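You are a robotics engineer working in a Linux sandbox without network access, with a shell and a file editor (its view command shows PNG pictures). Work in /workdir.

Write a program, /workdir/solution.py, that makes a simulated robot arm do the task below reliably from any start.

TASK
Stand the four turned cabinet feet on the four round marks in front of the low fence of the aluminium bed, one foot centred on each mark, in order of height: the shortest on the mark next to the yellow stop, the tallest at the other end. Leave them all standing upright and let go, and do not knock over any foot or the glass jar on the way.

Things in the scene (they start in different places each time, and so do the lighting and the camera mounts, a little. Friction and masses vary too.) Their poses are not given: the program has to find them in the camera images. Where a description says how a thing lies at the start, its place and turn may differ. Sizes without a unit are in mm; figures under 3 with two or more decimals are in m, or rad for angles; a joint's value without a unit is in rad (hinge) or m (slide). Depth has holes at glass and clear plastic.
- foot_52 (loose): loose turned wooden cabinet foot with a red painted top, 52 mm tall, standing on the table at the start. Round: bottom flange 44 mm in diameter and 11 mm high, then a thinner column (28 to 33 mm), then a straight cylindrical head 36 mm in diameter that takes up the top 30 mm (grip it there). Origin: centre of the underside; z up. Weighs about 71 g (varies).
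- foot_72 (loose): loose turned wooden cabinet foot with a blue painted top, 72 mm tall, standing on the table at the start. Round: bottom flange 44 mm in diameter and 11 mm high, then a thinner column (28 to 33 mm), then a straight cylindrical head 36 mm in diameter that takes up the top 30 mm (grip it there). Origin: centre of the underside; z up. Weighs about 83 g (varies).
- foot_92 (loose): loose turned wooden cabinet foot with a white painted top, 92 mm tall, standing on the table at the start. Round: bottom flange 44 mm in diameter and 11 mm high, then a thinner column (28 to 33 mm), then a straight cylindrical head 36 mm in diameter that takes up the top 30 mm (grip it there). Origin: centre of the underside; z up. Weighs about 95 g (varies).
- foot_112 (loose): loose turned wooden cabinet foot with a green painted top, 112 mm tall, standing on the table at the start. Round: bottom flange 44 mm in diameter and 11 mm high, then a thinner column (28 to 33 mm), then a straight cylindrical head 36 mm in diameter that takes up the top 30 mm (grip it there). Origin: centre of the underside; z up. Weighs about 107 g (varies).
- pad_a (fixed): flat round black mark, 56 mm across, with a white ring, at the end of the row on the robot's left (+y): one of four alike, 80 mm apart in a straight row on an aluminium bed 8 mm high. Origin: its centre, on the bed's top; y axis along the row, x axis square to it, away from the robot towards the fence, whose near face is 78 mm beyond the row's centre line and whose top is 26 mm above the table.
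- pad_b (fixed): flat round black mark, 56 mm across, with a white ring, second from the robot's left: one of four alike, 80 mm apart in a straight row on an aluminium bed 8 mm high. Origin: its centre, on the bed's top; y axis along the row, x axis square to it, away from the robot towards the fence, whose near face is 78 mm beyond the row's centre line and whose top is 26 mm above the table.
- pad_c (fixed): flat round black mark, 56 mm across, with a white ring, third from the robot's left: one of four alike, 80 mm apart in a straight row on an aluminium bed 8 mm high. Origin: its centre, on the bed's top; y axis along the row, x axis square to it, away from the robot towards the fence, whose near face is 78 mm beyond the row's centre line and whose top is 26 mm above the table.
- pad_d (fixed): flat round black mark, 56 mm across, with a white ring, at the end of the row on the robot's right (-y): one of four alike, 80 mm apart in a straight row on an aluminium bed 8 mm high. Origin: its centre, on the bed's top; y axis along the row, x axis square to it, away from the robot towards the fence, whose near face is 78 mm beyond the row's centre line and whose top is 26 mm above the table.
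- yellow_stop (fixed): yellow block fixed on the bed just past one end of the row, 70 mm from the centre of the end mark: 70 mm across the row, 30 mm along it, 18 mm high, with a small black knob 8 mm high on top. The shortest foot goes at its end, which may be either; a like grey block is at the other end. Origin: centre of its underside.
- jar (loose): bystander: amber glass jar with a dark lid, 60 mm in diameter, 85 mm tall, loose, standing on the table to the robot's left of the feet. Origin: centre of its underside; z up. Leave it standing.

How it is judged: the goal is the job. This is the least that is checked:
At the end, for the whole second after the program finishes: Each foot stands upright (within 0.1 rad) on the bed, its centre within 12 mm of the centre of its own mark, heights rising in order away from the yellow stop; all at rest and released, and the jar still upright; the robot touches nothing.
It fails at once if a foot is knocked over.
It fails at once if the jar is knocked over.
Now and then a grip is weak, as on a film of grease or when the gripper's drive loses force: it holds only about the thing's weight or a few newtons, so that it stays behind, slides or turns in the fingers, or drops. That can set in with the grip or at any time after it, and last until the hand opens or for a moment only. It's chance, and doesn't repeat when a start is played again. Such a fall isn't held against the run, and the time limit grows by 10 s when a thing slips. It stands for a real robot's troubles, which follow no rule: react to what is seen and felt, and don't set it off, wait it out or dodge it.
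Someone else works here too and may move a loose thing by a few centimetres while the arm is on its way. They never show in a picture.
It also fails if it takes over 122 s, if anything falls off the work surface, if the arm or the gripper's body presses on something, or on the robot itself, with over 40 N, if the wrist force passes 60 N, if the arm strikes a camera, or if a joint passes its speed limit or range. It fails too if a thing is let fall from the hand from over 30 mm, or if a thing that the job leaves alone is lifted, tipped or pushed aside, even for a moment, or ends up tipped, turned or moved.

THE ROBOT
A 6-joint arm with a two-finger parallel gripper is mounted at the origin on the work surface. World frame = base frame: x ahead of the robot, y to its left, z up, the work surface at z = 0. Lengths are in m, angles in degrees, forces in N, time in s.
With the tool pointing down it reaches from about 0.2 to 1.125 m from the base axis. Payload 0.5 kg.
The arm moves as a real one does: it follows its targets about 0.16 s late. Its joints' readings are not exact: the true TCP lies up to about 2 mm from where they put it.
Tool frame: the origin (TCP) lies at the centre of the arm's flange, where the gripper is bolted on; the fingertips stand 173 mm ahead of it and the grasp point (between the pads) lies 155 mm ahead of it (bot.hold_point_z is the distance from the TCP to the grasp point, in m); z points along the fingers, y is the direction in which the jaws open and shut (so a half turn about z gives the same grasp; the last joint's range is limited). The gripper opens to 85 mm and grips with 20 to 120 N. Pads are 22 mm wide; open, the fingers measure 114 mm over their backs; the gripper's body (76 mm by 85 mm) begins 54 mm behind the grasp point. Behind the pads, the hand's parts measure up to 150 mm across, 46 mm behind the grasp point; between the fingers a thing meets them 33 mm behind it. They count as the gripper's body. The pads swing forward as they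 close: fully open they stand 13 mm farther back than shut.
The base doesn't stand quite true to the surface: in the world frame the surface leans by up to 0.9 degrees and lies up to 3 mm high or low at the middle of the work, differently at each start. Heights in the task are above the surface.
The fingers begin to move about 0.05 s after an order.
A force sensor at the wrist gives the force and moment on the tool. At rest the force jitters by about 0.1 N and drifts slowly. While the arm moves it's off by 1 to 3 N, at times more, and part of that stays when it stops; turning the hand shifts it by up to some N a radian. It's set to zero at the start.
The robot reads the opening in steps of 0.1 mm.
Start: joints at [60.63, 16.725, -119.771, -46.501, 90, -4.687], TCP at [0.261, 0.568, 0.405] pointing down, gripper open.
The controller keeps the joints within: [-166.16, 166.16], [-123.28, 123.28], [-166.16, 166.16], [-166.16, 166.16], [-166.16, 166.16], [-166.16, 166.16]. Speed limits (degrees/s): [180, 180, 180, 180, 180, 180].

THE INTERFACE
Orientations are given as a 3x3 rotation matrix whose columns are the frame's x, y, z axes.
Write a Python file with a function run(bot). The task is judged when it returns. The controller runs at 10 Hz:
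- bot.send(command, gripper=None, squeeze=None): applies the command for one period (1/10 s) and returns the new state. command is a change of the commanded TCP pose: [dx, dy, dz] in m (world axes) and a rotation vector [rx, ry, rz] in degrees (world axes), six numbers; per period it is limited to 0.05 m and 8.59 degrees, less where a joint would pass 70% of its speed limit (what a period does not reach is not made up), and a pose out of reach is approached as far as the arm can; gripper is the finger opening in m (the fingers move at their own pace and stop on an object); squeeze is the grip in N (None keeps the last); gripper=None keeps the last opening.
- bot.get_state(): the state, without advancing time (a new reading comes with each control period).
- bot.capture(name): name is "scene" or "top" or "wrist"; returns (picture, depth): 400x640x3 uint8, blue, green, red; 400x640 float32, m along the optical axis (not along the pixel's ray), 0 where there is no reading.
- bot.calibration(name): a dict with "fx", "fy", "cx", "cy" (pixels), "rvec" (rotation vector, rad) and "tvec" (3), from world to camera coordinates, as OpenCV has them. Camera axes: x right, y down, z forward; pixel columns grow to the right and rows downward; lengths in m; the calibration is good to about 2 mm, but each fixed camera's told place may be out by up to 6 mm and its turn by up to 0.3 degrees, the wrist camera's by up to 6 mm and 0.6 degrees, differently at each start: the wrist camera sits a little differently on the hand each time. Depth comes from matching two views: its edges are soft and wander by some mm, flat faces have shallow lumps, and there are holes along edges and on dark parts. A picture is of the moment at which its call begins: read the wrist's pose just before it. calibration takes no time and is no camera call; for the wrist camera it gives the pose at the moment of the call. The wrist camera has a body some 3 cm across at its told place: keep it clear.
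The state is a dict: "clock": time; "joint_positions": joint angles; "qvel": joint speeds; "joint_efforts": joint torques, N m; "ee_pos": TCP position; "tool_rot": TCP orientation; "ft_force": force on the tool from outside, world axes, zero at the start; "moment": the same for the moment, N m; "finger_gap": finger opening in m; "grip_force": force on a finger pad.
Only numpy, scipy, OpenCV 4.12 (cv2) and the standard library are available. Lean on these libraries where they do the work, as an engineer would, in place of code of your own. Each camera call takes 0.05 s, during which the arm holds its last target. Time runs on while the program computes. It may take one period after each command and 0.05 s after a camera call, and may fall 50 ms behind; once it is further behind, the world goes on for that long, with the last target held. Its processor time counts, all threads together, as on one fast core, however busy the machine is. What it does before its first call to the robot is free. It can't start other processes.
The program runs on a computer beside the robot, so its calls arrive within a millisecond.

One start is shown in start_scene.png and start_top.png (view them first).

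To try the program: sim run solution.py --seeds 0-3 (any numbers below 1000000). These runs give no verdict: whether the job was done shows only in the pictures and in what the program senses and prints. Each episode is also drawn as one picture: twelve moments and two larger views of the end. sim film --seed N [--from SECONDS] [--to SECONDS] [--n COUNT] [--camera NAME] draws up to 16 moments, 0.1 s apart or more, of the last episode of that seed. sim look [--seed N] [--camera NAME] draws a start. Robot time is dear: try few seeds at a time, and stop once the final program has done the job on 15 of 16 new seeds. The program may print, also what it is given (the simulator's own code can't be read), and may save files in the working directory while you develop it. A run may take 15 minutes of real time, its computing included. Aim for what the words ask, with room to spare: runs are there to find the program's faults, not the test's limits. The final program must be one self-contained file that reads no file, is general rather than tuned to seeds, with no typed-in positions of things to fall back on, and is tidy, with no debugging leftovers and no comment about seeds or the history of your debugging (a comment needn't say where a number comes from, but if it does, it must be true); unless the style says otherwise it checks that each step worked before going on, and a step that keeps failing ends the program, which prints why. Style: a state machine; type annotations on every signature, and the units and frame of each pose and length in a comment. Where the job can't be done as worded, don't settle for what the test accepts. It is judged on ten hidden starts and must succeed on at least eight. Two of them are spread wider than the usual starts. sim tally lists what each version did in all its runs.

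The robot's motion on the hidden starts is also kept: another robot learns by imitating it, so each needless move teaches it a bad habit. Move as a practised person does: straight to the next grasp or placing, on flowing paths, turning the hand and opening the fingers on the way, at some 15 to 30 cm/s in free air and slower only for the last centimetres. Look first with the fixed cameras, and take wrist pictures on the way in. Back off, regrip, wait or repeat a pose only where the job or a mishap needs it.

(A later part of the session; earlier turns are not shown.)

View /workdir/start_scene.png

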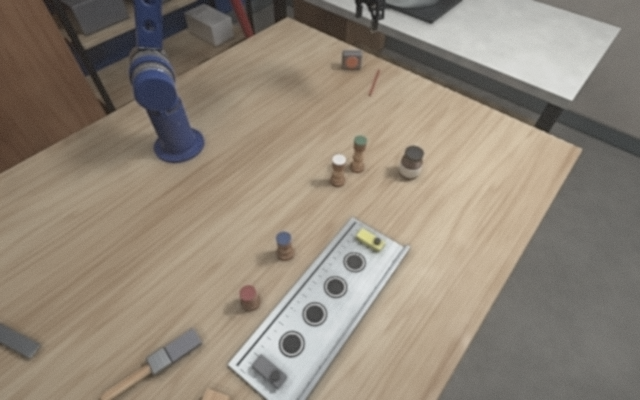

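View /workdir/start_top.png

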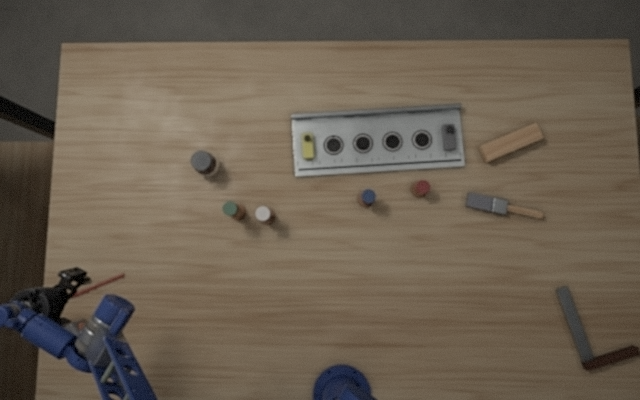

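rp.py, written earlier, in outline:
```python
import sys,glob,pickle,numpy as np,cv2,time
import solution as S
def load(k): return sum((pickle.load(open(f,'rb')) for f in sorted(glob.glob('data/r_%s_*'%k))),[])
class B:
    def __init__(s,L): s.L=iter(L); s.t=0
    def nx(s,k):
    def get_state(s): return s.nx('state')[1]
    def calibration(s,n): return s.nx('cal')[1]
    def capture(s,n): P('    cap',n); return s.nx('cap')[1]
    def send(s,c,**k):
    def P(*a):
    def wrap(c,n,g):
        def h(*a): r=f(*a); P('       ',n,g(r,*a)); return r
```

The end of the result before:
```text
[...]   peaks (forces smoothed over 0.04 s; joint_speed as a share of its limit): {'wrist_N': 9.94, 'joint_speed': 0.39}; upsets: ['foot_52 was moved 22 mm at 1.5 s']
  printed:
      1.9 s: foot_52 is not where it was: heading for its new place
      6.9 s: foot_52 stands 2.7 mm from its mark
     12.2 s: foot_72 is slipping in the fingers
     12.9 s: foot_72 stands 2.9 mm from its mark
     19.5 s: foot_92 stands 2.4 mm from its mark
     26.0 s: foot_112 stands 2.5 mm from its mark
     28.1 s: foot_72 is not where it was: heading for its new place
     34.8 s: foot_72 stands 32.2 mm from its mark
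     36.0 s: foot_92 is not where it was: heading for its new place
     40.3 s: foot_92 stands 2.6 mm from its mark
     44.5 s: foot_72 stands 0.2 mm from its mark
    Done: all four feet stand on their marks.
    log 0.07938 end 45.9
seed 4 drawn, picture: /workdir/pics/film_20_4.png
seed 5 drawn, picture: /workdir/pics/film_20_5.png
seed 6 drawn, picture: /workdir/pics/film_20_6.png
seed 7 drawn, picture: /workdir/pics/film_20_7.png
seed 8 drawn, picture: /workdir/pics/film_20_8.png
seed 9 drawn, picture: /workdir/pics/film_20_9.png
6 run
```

```bash
cd /workdir; python3 rp.py 0.07938 25.8 36.2 | grep -v -e align_w -e level_w | awk '!/^[0-9]/ || NR%3==0'; python3 rp.py 0.07194 21.3 24|grep -v -e align_w -e level_w
```

View /workdir/pics/film_20_9.png

```text
  1.9 s: foot_52 is not where it was: heading for its new place
  6.9 s: foot_52 stands 2.7 mm from its mark
 12.2 s: foot_72 is slipping in the fingers
 12.9 s: foot_72 stands 2.9 mm from its mark
 19.5 s: foot_92 stands 2.4 mm from its mark
25.80 [659.5 172.8 103.6] cmd [-0.4 -0.3 -1.5] F [-4.5 -1.9  5. ] gap 35.0 40.7
== ('release', 3)
26.00 [659.5 172.8 102.8] cmd [0. 0. 0.] F [-3.1 -1.4  0.3] gap 55.6 0.0
    cap wrist
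        sight 2:[670.   94.   82.9] 3:[659.9 172.6 102.2]
 26.0 s: foot_112 stands 2.5 mm from its mark
== ('choose', 3)
== ('check', 3)
26.15 [658.4 172.6 102. ] cmd [-0.   0.   3.6] F [-3.1 -1.6 -0.3] gap 72.0 0.0
26.45 [654.8 172.  120.3] cmd [ 0.  0. 16.] F [-3.1 -1.7 -0.7] gap 72.0 0.0
26.75 [657.4 172.4 166.2] cmd [0.  0.  8.6] F [-3.9 -1.3 -1.1] gap 72.0 0.0
27.05 [657.5 172.5 187.4] cmd [-0.  -0.   2.4] F [-2.9 -1.8 -0. ] gap 72.0 0.0
    cap top
        sight 0:[684.8 -66.9  43.4] 1:[678.   15.3  63. ] 2:[668.2  96.8  82.3] jar [416.2 440.2  84.6]
    cap scene
        sight 0:[690.9 -69.7  44.1] 1:[433.4 421.1  58.5] 2:[667.4  94.   82.8] 3:[661.9 175.8 102.5] jar [417.1 446.5  83.4]
    cap wrist
        sight 2:[670.3  93.9  82.7] 3:[660.2 172.4 102.1]
== ('choose', 3)
== ('reach', 1)
27.30 [657.4 172.5 190.8] cmd [-2.2  2.4 -0.4] F [-3.5 -1.6 -0.3] gap 72.0 0.0
    cap scene
        sight 0:[690.6 -69.1  42.4] 1:[433.6 421.9  58. ] 2:[668.7  91.1  84. ] 3:[660.6 176.  101.4] jar [417.8 444.5  83. ]
27.75 [631.1 202.  186.4] cmd [-17.9  20.   -3.5] F [-2.9 -1.5 -0.2] gap 72.0 0.0
28.05 [580.1 259.6 176.5] cmd [-18.1  20.3  -3.5] F [-3.5 -1.2 -0.8] gap 72.0 0.0
    cap scene
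        sight 0:[691.1 -69.5  43.7] 1:[681.8  15.5  64.4] 2:[671.2  93.2  83.9] 3:[664.7 171.9 101.1]
 28.1 s: foot_72 is not where it was: heading for its new place
== ('reach', 1)
28.30 [539.6 304.2 168.4] cmd [ 1.5 -2.9 -0.2] F [-4.  -0.  -1.2] gap 72.0 0.0
    cap scene
        sight 0:[690.6 -68.7  42.4] 1:[680.9  17.2  62.2] 2:[670.5  94.9  83.8] 3:[663.5 172.8 102.9]
28.75 [552.5 274.7 167.1] cmd [ 12.4 -24.5  -2. ] F [-3.6 -0.3 -0.5] gap 72.0 0.0
29.05 [584.7 202.5 162.1] cmd [ 12.5 -24.8  -2. ] F [-3.8 -1.2 -0.3] gap 72.0 0.0
    cap scene
        sight 0:[691.4 -70.3  43.2] 1:[682.1  16.3  62.2] 2:[671.9  92.2  84.7] 3:[665.7 169.9 102.8]
29.20 [600.7 170.7 159.6] cmd [ 12.5 -24.8  -2.2] F [-3.8 -0.8 -0.9] gap 72.0 0.0
    cap wrist
        sight 3:[659.2 173.1 102.2]
29.35 [614.4 145.1 157.5] cmd [ 12.5 -24.8  -2.7] F [-4.8 -1.3 -0.1] gap 72.0 0.0
    cap wrist
        sight 1:[679.2  15.1  63.5] 2:[669.   93.7  82.5]
29.80 [660.6  56.2 141.3] cmd [  8.  -17.3  -7.3] F [-4.2 -1.3  0.2] gap 72.0 0.0
    cap scene
        sight 0:[692.5 -70.7  45.8] 1:[681.6  16.7  63.2] 2:[668.3  92.9  84.3]
29.95 [670.7  33.5 131. ] cmd [  5.  -10.5  -8.4] F [-3.3 -0.3 -0.2] gap 72.0 0.0
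    cap wrist
        sight 0:[689.7 -67.9  43.8] 1:[679.4  14.2  63. ]
30.10 [676.8  21.2 122.1] cmd [ 1.5 -3.6 -9. ] F [-3.4 -1.4  0.2] gap 72.0 0.0
    cap wrist
        sight 0:[689.7 -68.   43.8] 1:[679.3  14.2  62.9]
30.55 [682.7  15.1  82.3] cmd [-0.  -0.  -7.1] F [-3.2 -2.1 -0.3] gap 72.0 0.0
    cap wrist
        sight 0:[689.6 -67.8  43.8] 1:[678.9  14.1  63. ]
== ('grasp', 1)
    cap top
        sight 0:[683.8 -67.7  44.6] 2:[667.5  95.3  82.1] 3:[659.4 172.6 101.7] jar [416.2 440.1  84.3]
    cap scene
        sight 0:[690.8 -69.9  43.6] 2:[649.6 -13.9  88.7] 3:[660.3 175.7 103.1] jar [417.8 443.8  83.2]
31.20 [679.5  14.8  64.5] cmd [0. 0. 0.] F [-3.8 -1.3 -0.5] gap 36.4 0.0
== ('carry', 1)
    cap wrist
        fit_foot (array([-1.1,  0. ,  1.6]), array([  0. ,   0. , -57.3]), 1.0, 612)
31.55 [678.9  14.8  64.7] cmd [-0.   0.   7.3] F [-3.3 -1.4  1. ] gap 35.0 40.1
    cap wrist
        fit_foot (array([-1.3,  0. ,  1.7]), array([  0.1,   0. , -57.3]), 1.0, 606)
        sight 0:[689.5 -67.8  43.8] 1:[679.2  14.9  63.1]
    cap scene
        sight 0:[691.7 -70.3  43.4] 1:[683.1  13.8  70.2] 3:[660.7 176.4 102.3]
    cap wrist
        fit_foot (array([-1.2,  0. ,  1.6]), array([  0.1,   0. , -57.3]), 1.0, 615)
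        sight 0:[689.5 -67.9  43.8] 3:[675.   15.  102.8]
32.10 [676.3  15.  135.8] cmd [ 0.   0.  19.9] F [-2.7 -0.4 -1.4] gap 35.0 39.9
    cap wrist
        fit_foot (array([-1.1,  0. ,  1.6]), array([  0.2,   0. , -57.3]), 1.0, 619)
        sight 0:[689.9 -68.4  43.6]
32.45 [679.9  13.6 181.4] cmd [ 5.  -3.2  2.7] F [-4.  -1.1  0. ] gap 35.0 39.9
    cap scene
        sight 0:[690.5 -69.8  43.6] 1:[434.2 420.7  59. ] jar [418.5 442.7  84.1]
32.60 [685.1  10.6 186.3] cmd [ 7.5 -4.4 -2.9] F [-4.1 -0.5 -1.4] gap 35.0 39.9
    cap wrist
        fit_foot (array([-1.2,  0. ,  1.6]), array([ -0.1,   0. , -57.3]), 1.0, 615)
        sight 0:[690.  -68.5  43.4]
32.95 [705.7   0.3 175.6] cmd [  4.2   0.5 -14.2] F [-3.3 -1.8  0.4] gap 35.0 39.9
    cap wrist
        fit_foot (array([-1.2,  0. ,  1.6]), array([  0.1,   0. , -57.3]), 1.0, 616)
        sight 0:[690.3 -67.9  43.3]
    cap scene
        sight 0:[690.6 -69.4  42.9] jar [417.8 444.   82.9]
33.45 [717.6   4.8 125.6] cmd [-3.   5.9 -9.7] F [-1.9 -2.2 -0.8] gap 35.0 39.9
    cap wrist
        fit_foot (array([-1.2,  0. ,  1.7]), array([  0.1,   0. , -57.3]), 1.0, 615)
        sight 0:[690.3 -67.8  43.2]
33.80 [709.3  21.2  99. ] cmd [-2.5  3.9 -5.6] F [-1.8 -2.  -0.1] gap 35.0 39.9
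    cap wrist
        fit_foot (array([-1.3,  0. ,  1.6]), array([  0.1,   0. , -57.3]), 1.0, 597)
        sight 0:[690.4 -67.3  43.2] 3:[709.5  21.1  97.4]
34.15 [701.2  32.5  76.4] cmd [ 0.   0.  -2.9] F [-1.6 -2.  -0.8] gap 35.0 39.9
        carry [698.9  34.1   6. ]
== ('set_down', 1)
34.25 [700.   33.8  70.6] cmd [-0.9  0.7 -1.5] F [-1.4 -2.1 -1.3] gap 35.0 39.9
34.55 [698.7  35.5  64.5] cmd [ 0.2 -0.5 -1.5] F [-2.3 -1.6  3.9] gap 35.0 40.4
== ('release', 1)
34.75 [698.5  35.5  63.5] cmd [0. 0. 0.] F [-1.4 -1.7 -0.1] gap 55.6 0.0
    cap wrist
        sight 1:[699.6  35.4  62.7]
 34.8 s: foot_72 stands 32.2 mm from its mark
== ('choose', 1)
== ('reach', 2)
34.90 [697.6  35.5  62.9] cmd [0.  0.  4.1] F [-1.4 -2.  -0.3] gap 72.0 0.0
    cap wrist
        sight 1:[699.3  35.5  62.7]
35.05 [696.4  35.5  63.9] cmd [0.  0.  9.1] F [-1.3 -2.2 -1.2] gap 72.0 0.0
    cap scene
        sight 0:[690.7 -69.4  43.2] jar [417.6 444.2  82.8]
    cap wrist
        sight 0:[690.2 -67.2  43.2] 1:[699.6  35.1  62.7]
35.65 [694.3  31.2 133.9] cmd [-10.6 -10.7   8.8] F [-0.9 -1.1 -0.1] gap 72.0 0.0
    cap wrist
        sight 0:[690.7 -67.   43.2] 1:[699.6  35.3  62.6]
35.80 [683.9  19.2 146.8] cmd [-12.8 -12.8   5. ] F [-1.2 -1.1  0.4] gap 72.0 0.0
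    cap scene
        sight 0:[690.8 -69.5  43.2] 1:[700.5  36.5  62.7] 3:[660.5 176.3 101.7] jar [418.3 443.2  83.7]
    cap wrist
        sight 0:[690.2 -67.1  43.3] 1:[699.1  35.2  62.8] 2:[661.7 100.5  82.3]
 36.0 s: foot_92 is not where it was: heading for its new place
== ('reach', 2)
36.20 [652.9 -10.4 147.8] cmd [0.2 1.7 0.2] F [-2.2 -2.  -0.7] gap 72.0 0.0
 40.3 s: foot_92 stands 2.6 mm from its mark
 44.5 s: foot_72 stands 0.2 mm from its mark
Done: all four feet stand on their marks.
  6.9 s: foot_72 stands 2.2 mm from its mark
 12.2 s: foot_92 stands 2.1 mm from its mark
 18.4 s: foot_52 stands 2.0 mm from its mark
21.30 [ 365.4 -267.   104. ] cmd [0. 0. 0.] F [ 0.1 -0.1  0.1] gap 66.2 0.0
    cap top
        sight 0:[ 623.8 -220.5   46. ] 1:[ 640.1 -142.1   64.6] jar [561.  342.5  77.4]
    cap scene
        sight 0:[ 627.8 -220.8   47.6] 1:[ 640.7 -141.5   66.4] 2:[652.1 -60.6  85.7] jar [567.9 330.4  90.4]
21.50 [ 365.3 -267.   103.5] cmd [0. 0. 0.] F [0.1 0.2 0.2] gap 36.4 0.0
21.60 [ 365.5 -267.2  103.7] cmd [0. 0. 0.] F [-0.8  0.4  4. ] gap 35.0 40.1
== ('carry', 3)
21.70 [ 365.5 -267.2  103.7] cmd [0.  0.  3.5] F [-0.7  0.7  4. ] gap 35.0 40.1
21.80 [ 364.8 -266.1  103.3] cmd [0. 0. 8.] F [ 0.4 -0.2  0.1] gap 35.6 12.9
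 21.8 s: foot_112 is slipping in the fingers
        carry [668.2  16.5   9.2]
== ('carry', 3)
    cap wrist
        fit_foot (array([-1.4,  0. ,  1. ]), array([  1.3,   0. , -57.3]), 1.0, 582)
21.95 [ 363.4 -264.2  108.7] cmd [-0.  -0.  -1.9] F [-0.1  0.1  0.4] gap 35.8 2.9
22.05 [ 363.6 -264.2  110.3] cmd [-0.  -0.1 -3.6] F [0.3 0.6 0.6] gap 35.8 2.7
22.15 [ 364.1 -264.6  110.8] cmd [-0.  -0.  -1.9] F [ 0.3  0.4 -0.6] gap 35.8 2.8
        carry [ 365.4 -266.8    5.3]
== ('set_down', 3)
22.25 [ 365.2 -265.6  110.8] cmd [ 0.5 -1.  -1.5] F [-0.1  1.   0.6] gap 35.8 3.8
22.35 [ 365.7 -266.1  108.8] cmd [ 0.1 -0.6 -1.5] F [0.1 0.6 0.1] gap 35.9 3.3
22.45 [ 366.4 -266.8  106.6] cmd [-0.1 -0.4 -1.5] F [-0.3  0.9 -0. ] gap 35.9 3.1
22.55 [ 366.7 -267.   104.4] cmd [-0.4 -0.1 -1.5] F [-0.2  0.3  0.4] gap 35.9 3.0
22.65 [ 366.9 -267.2  102.6] cmd [-0.6  0.  -1.5] F [-0.4  0.5  0.1] gap 35.9 3.0
22.75 [ 367.3 -267.5  101. ] cmd [-0.6  0.1 -1.5] F [-0.5  0.7  0.5] gap 35.9 3.2
22.85 [ 367.3 -268.4   99.8] cmd [-0.8  0.2 -1.5] F [-0.5  0.3  0.1] gap 35.9 3.1
    cap wrist
        fit_foot (array([-0.4,  0. , -2.4]), array([  1. ,   0. , -57.3]), 1.0, 626)
== ('release', 3)
23.00 [ 366.5 -269.2   98.3] cmd [0.  0.  4.1] F [0.1 0.4 0.1] gap 41.9 0.0
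23.10 [ 365.4 -268.8   97.8] cmd [0. 0. 0.] F [0.2 0.2 0.3] gap 56.6 0.0
    cap wrist
        sight 3:[ 368.4 -268.   102.2]
 23.1 s: foot_112 stands 413.3 mm from its mark
== ('choose', 3)
== ('reach', 3)
23.25 [ 364.  -267.9   97.9] cmd [1.8 0.2 0.9] F [-0.1  0.1  0.4] gap 72.0 0.0
23.35 [ 363.7 -267.7   99. ] cmd [2.4 0.3 1.1] F [0.3 0.1 0.1] gap 72.0 0.0
    cap wrist
        sight 3:[ 368.2 -267.9  102.1]
23.50 [ 363.5 -267.   100.7] cmd [0.6 0.2 0.3] F [-0.2  0.5 -0. ] gap 72.0 0.0
23.60 [ 365.1 -267.2  101.9] cmd [0. 0. 0.] F [ 0.2  0.  -0.4] gap 72.0 0.0
== ('grasp', 3)
23.70 [ 366.6 -267.5  102.8] cmd [0. 0. 0.] F [-0.   0.1  0. ] gap 66.2 0.0
    cap top
        sight 0:[ 624.1 -220.4   46.7] 1:[ 641.  -142.6   63.5] 2:[653.2 -61.7  83.8] jar [560.6 342.4  77.6]
    cap scene
        sight 0:[ 627.8 -221.    47.3] 1:[ 641.2 -142.3   68.1] 2:[656.  -58.6  86.1] jar [567.7 330.5  90.2]
23.90 [ 368.1 -267.3  103.2] cmd [0. 0. 0.] F [ 0.7 -0.  -0. ] gap 36.4 0.7
24.00 [ 368.3 -267.2  103.4] cmd [0. 0. 0.] F [-1.   0.1  1.5] gap 35.0 39.8
== ('carry', 3)
 27.4 s: foot_112 stands 2.1 mm from its mark
Done: all four feet stand on their marks.
```

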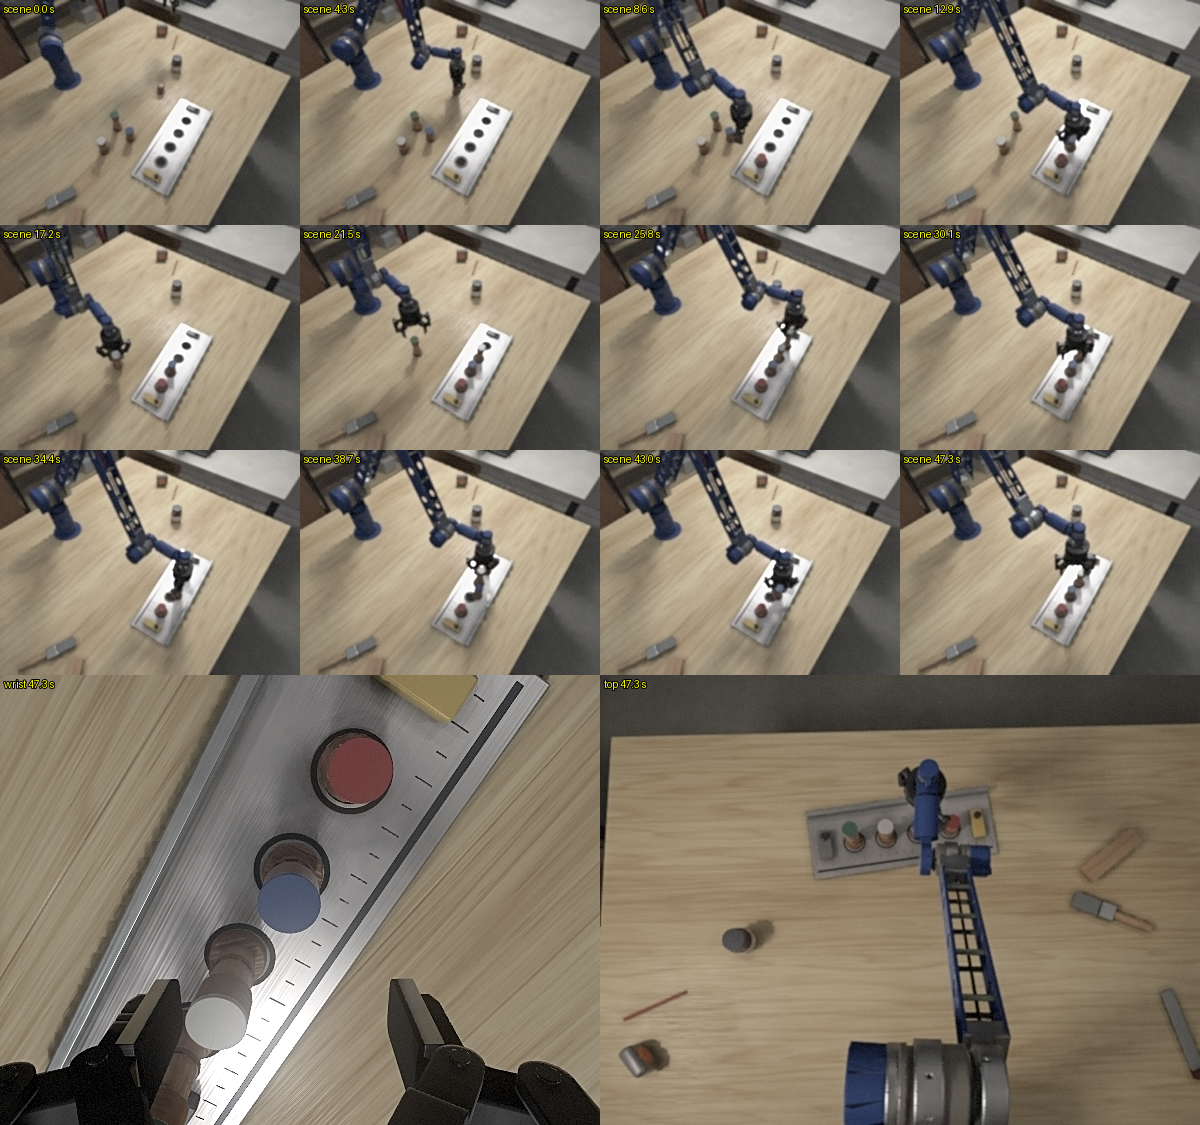

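```bash
cd /workdir; cat > t5.py <<'E'
import rp; from rp import *
rp.P=lambda *a:None; S.print=lambda *a:None
R=[]
f=S.Scene.update
def g(s,v,table,slack,held,*a):
    for k,ft in s.sight(v,table)[0].items():
        if held and S.distance(ft.head,held.head)<.03: continue
        u=v.matrix@v.rotation@(ft.head+S.UP*.015-v.origin); c,r=(u[:2]/u[2]).round().astype(int)
        b=np.median(v.picture[r-2:r+3,c-2:c+3].reshape(-1,3),0)
        cam=0 if v.stride==2 else 1 if v.origin[2]>1 else 2
        d=S.distance(ft.head,s.feet[k].head)*1e3
        R.append([k,cam,d,b[1],100*b[2]/b[1],100*b[0]/b[1]])
        if d>9: print(K,'%.1f'%bb.t,np.array(R[-1]))
    j=s.jar; r=f(s,v,table,slack,held,*a)
    if S.distance(j,s.jar)>.008: print('jar',K,bb.t,j*1e3,s.jar*1e3,v.origin)
    return r
S.Scene.update=g
for K in sorted({x[7:14] for x in glob.glob('data/r_*')}): bb=B(load(K)); S.run(bb)
R=np.array(R)
for k in range(4):
  for c in range(3):
    r=R[(R[:,0]==k)&(R[:,1]==c)&(R[:,2]<9)][:,2:]; print(k,c,len(r),'d,G,R/G,B/G',r.min(0),np.median(r,0),r.max(0))
E
python3 t5.py
```

```text
jar 0.03911 3.1 [368.2 376.9  84.6] [444.8 332.3  86.2] [ 0.9 -0.4  0.8]
jar 0.03911 4.0 [444.8 332.3  86.2] [368.2 377.2  84.7] [0.4 0.4 0.2]
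0.03911 5.8 [  0.    0.   15.6  97.  146.4 100. ]
jar 0.06758 1.65 [422.2 317.2  84.2] [429.3 322.5  89.4] [0.5 0.5 0.3]
jar 0.06947 17.0 [531.9 429.8  87.5] [543.4 408.   78.8] [ 0.9 -0.4  0.8]
jar 0.06947 18.2 [543.4 408.   78.8] [530.  436.2  87.6] [ 0.9 -0.4  0.8]
jar 0.07194 1.2 [560.1 341.4  75.9] [570.1 327.8  79.9] [ 0.9 -0.4  0.8]
jar 0.07194 1.7 [570.1 327.8  79.9] [560.5 345.3  86.2] [0.5 0.4 0.3]
0.07938 1.9 [  0.    0.   23.5  44.  161.4  90.9]
0.07938 10.8 [  1.    2.  486.8  56.  110.7  91.1]
0.07938 13.3 [  2.    2.    9.  185.  100.   98.9]
0.07938 27.1 [  1.    2.  474.5  54.  111.1  94.4]
0.07938 28.1 [  1.    2.  475.6  89.   92.1 120.2]
0.07938 31.0 [  2.    2.  109.4  44.  100.  102.3]
0.07938 32.5 [  1.    2.  474.5  56.  112.5  91.1]
0.07938 36.0 [  2.    0.  115.1 203.  100.5  99. ]
0 0 90 d,G,R/G,B/G [  0.   33.  110.5  92.5] [  0.6  60.  175.4  98.8] [  6.3 171.  232.1 100. ]
0 1 27 d,G,R/G,B/G [  0.5  37.  168.1  92.3] [  2.8  53.  200.   94.8] [  5.8  69.  209.8  96.6]
0 2 96 d,G,R/G,B/G [  0.3  62.  130.9  92.2] [  3.1  83.  157.5  98.8] [  8.5 100.  182.7 100. ]
1 0 93 d,G,R/G,B/G [  0.  33.  75. 107.] [  0.7  75.   84.5 135.3] [  6.2 158.   97.5 150.7]
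1 1 25 d,G,R/G,B/G [  0.2  45.   79.7 119.3] [  1.8  69.   84.5 133.8] [  6.   83.   94.9 145.3]
1 2 94 d,G,R/G,B/G [ 0.6 54.  83.8 92.6] [  2.6  99.   91.9 123.5] [  6.5 138.  116.7 137.5]
2 0 79 d,G,R/G,B/G [ 0.1 74.  97.7 95.6] [  0.7 147.  100.5  97.7] [  7.5 205.  103.3  99.2]
2 1 25 d,G,R/G,B/G [  1.1 111.  100.7  92.6] [  2.5 138.  102.8  94.7] [  8.4 151.  105.1  95.8]
2 2 90 d,G,R/G,B/G [  0.8 123.   98.   94.3] [  2.7 175.5 100.6  96.7] [  8.8 236.  103.4  99.6]
3 0 42 d,G,R/G,B/G [ 0.1 45.  75.  86.5] [ 0.7 81.5 80.8 88.8] [  7.4 134.   94.7  96.2]
3 1 26 d,G,R/G,B/G [ 0.3 76.  75.  82.8] [ 1.5 86.  79.7 84.2] [ 7.9 95.  84.6 87.1]
3 2 85 d,G,R/G,B/G [ 0.1 93.  79.6 87.3] [  2.2 118.   84.6  90.6] [  8.9 192.   95.8  96.8]
```

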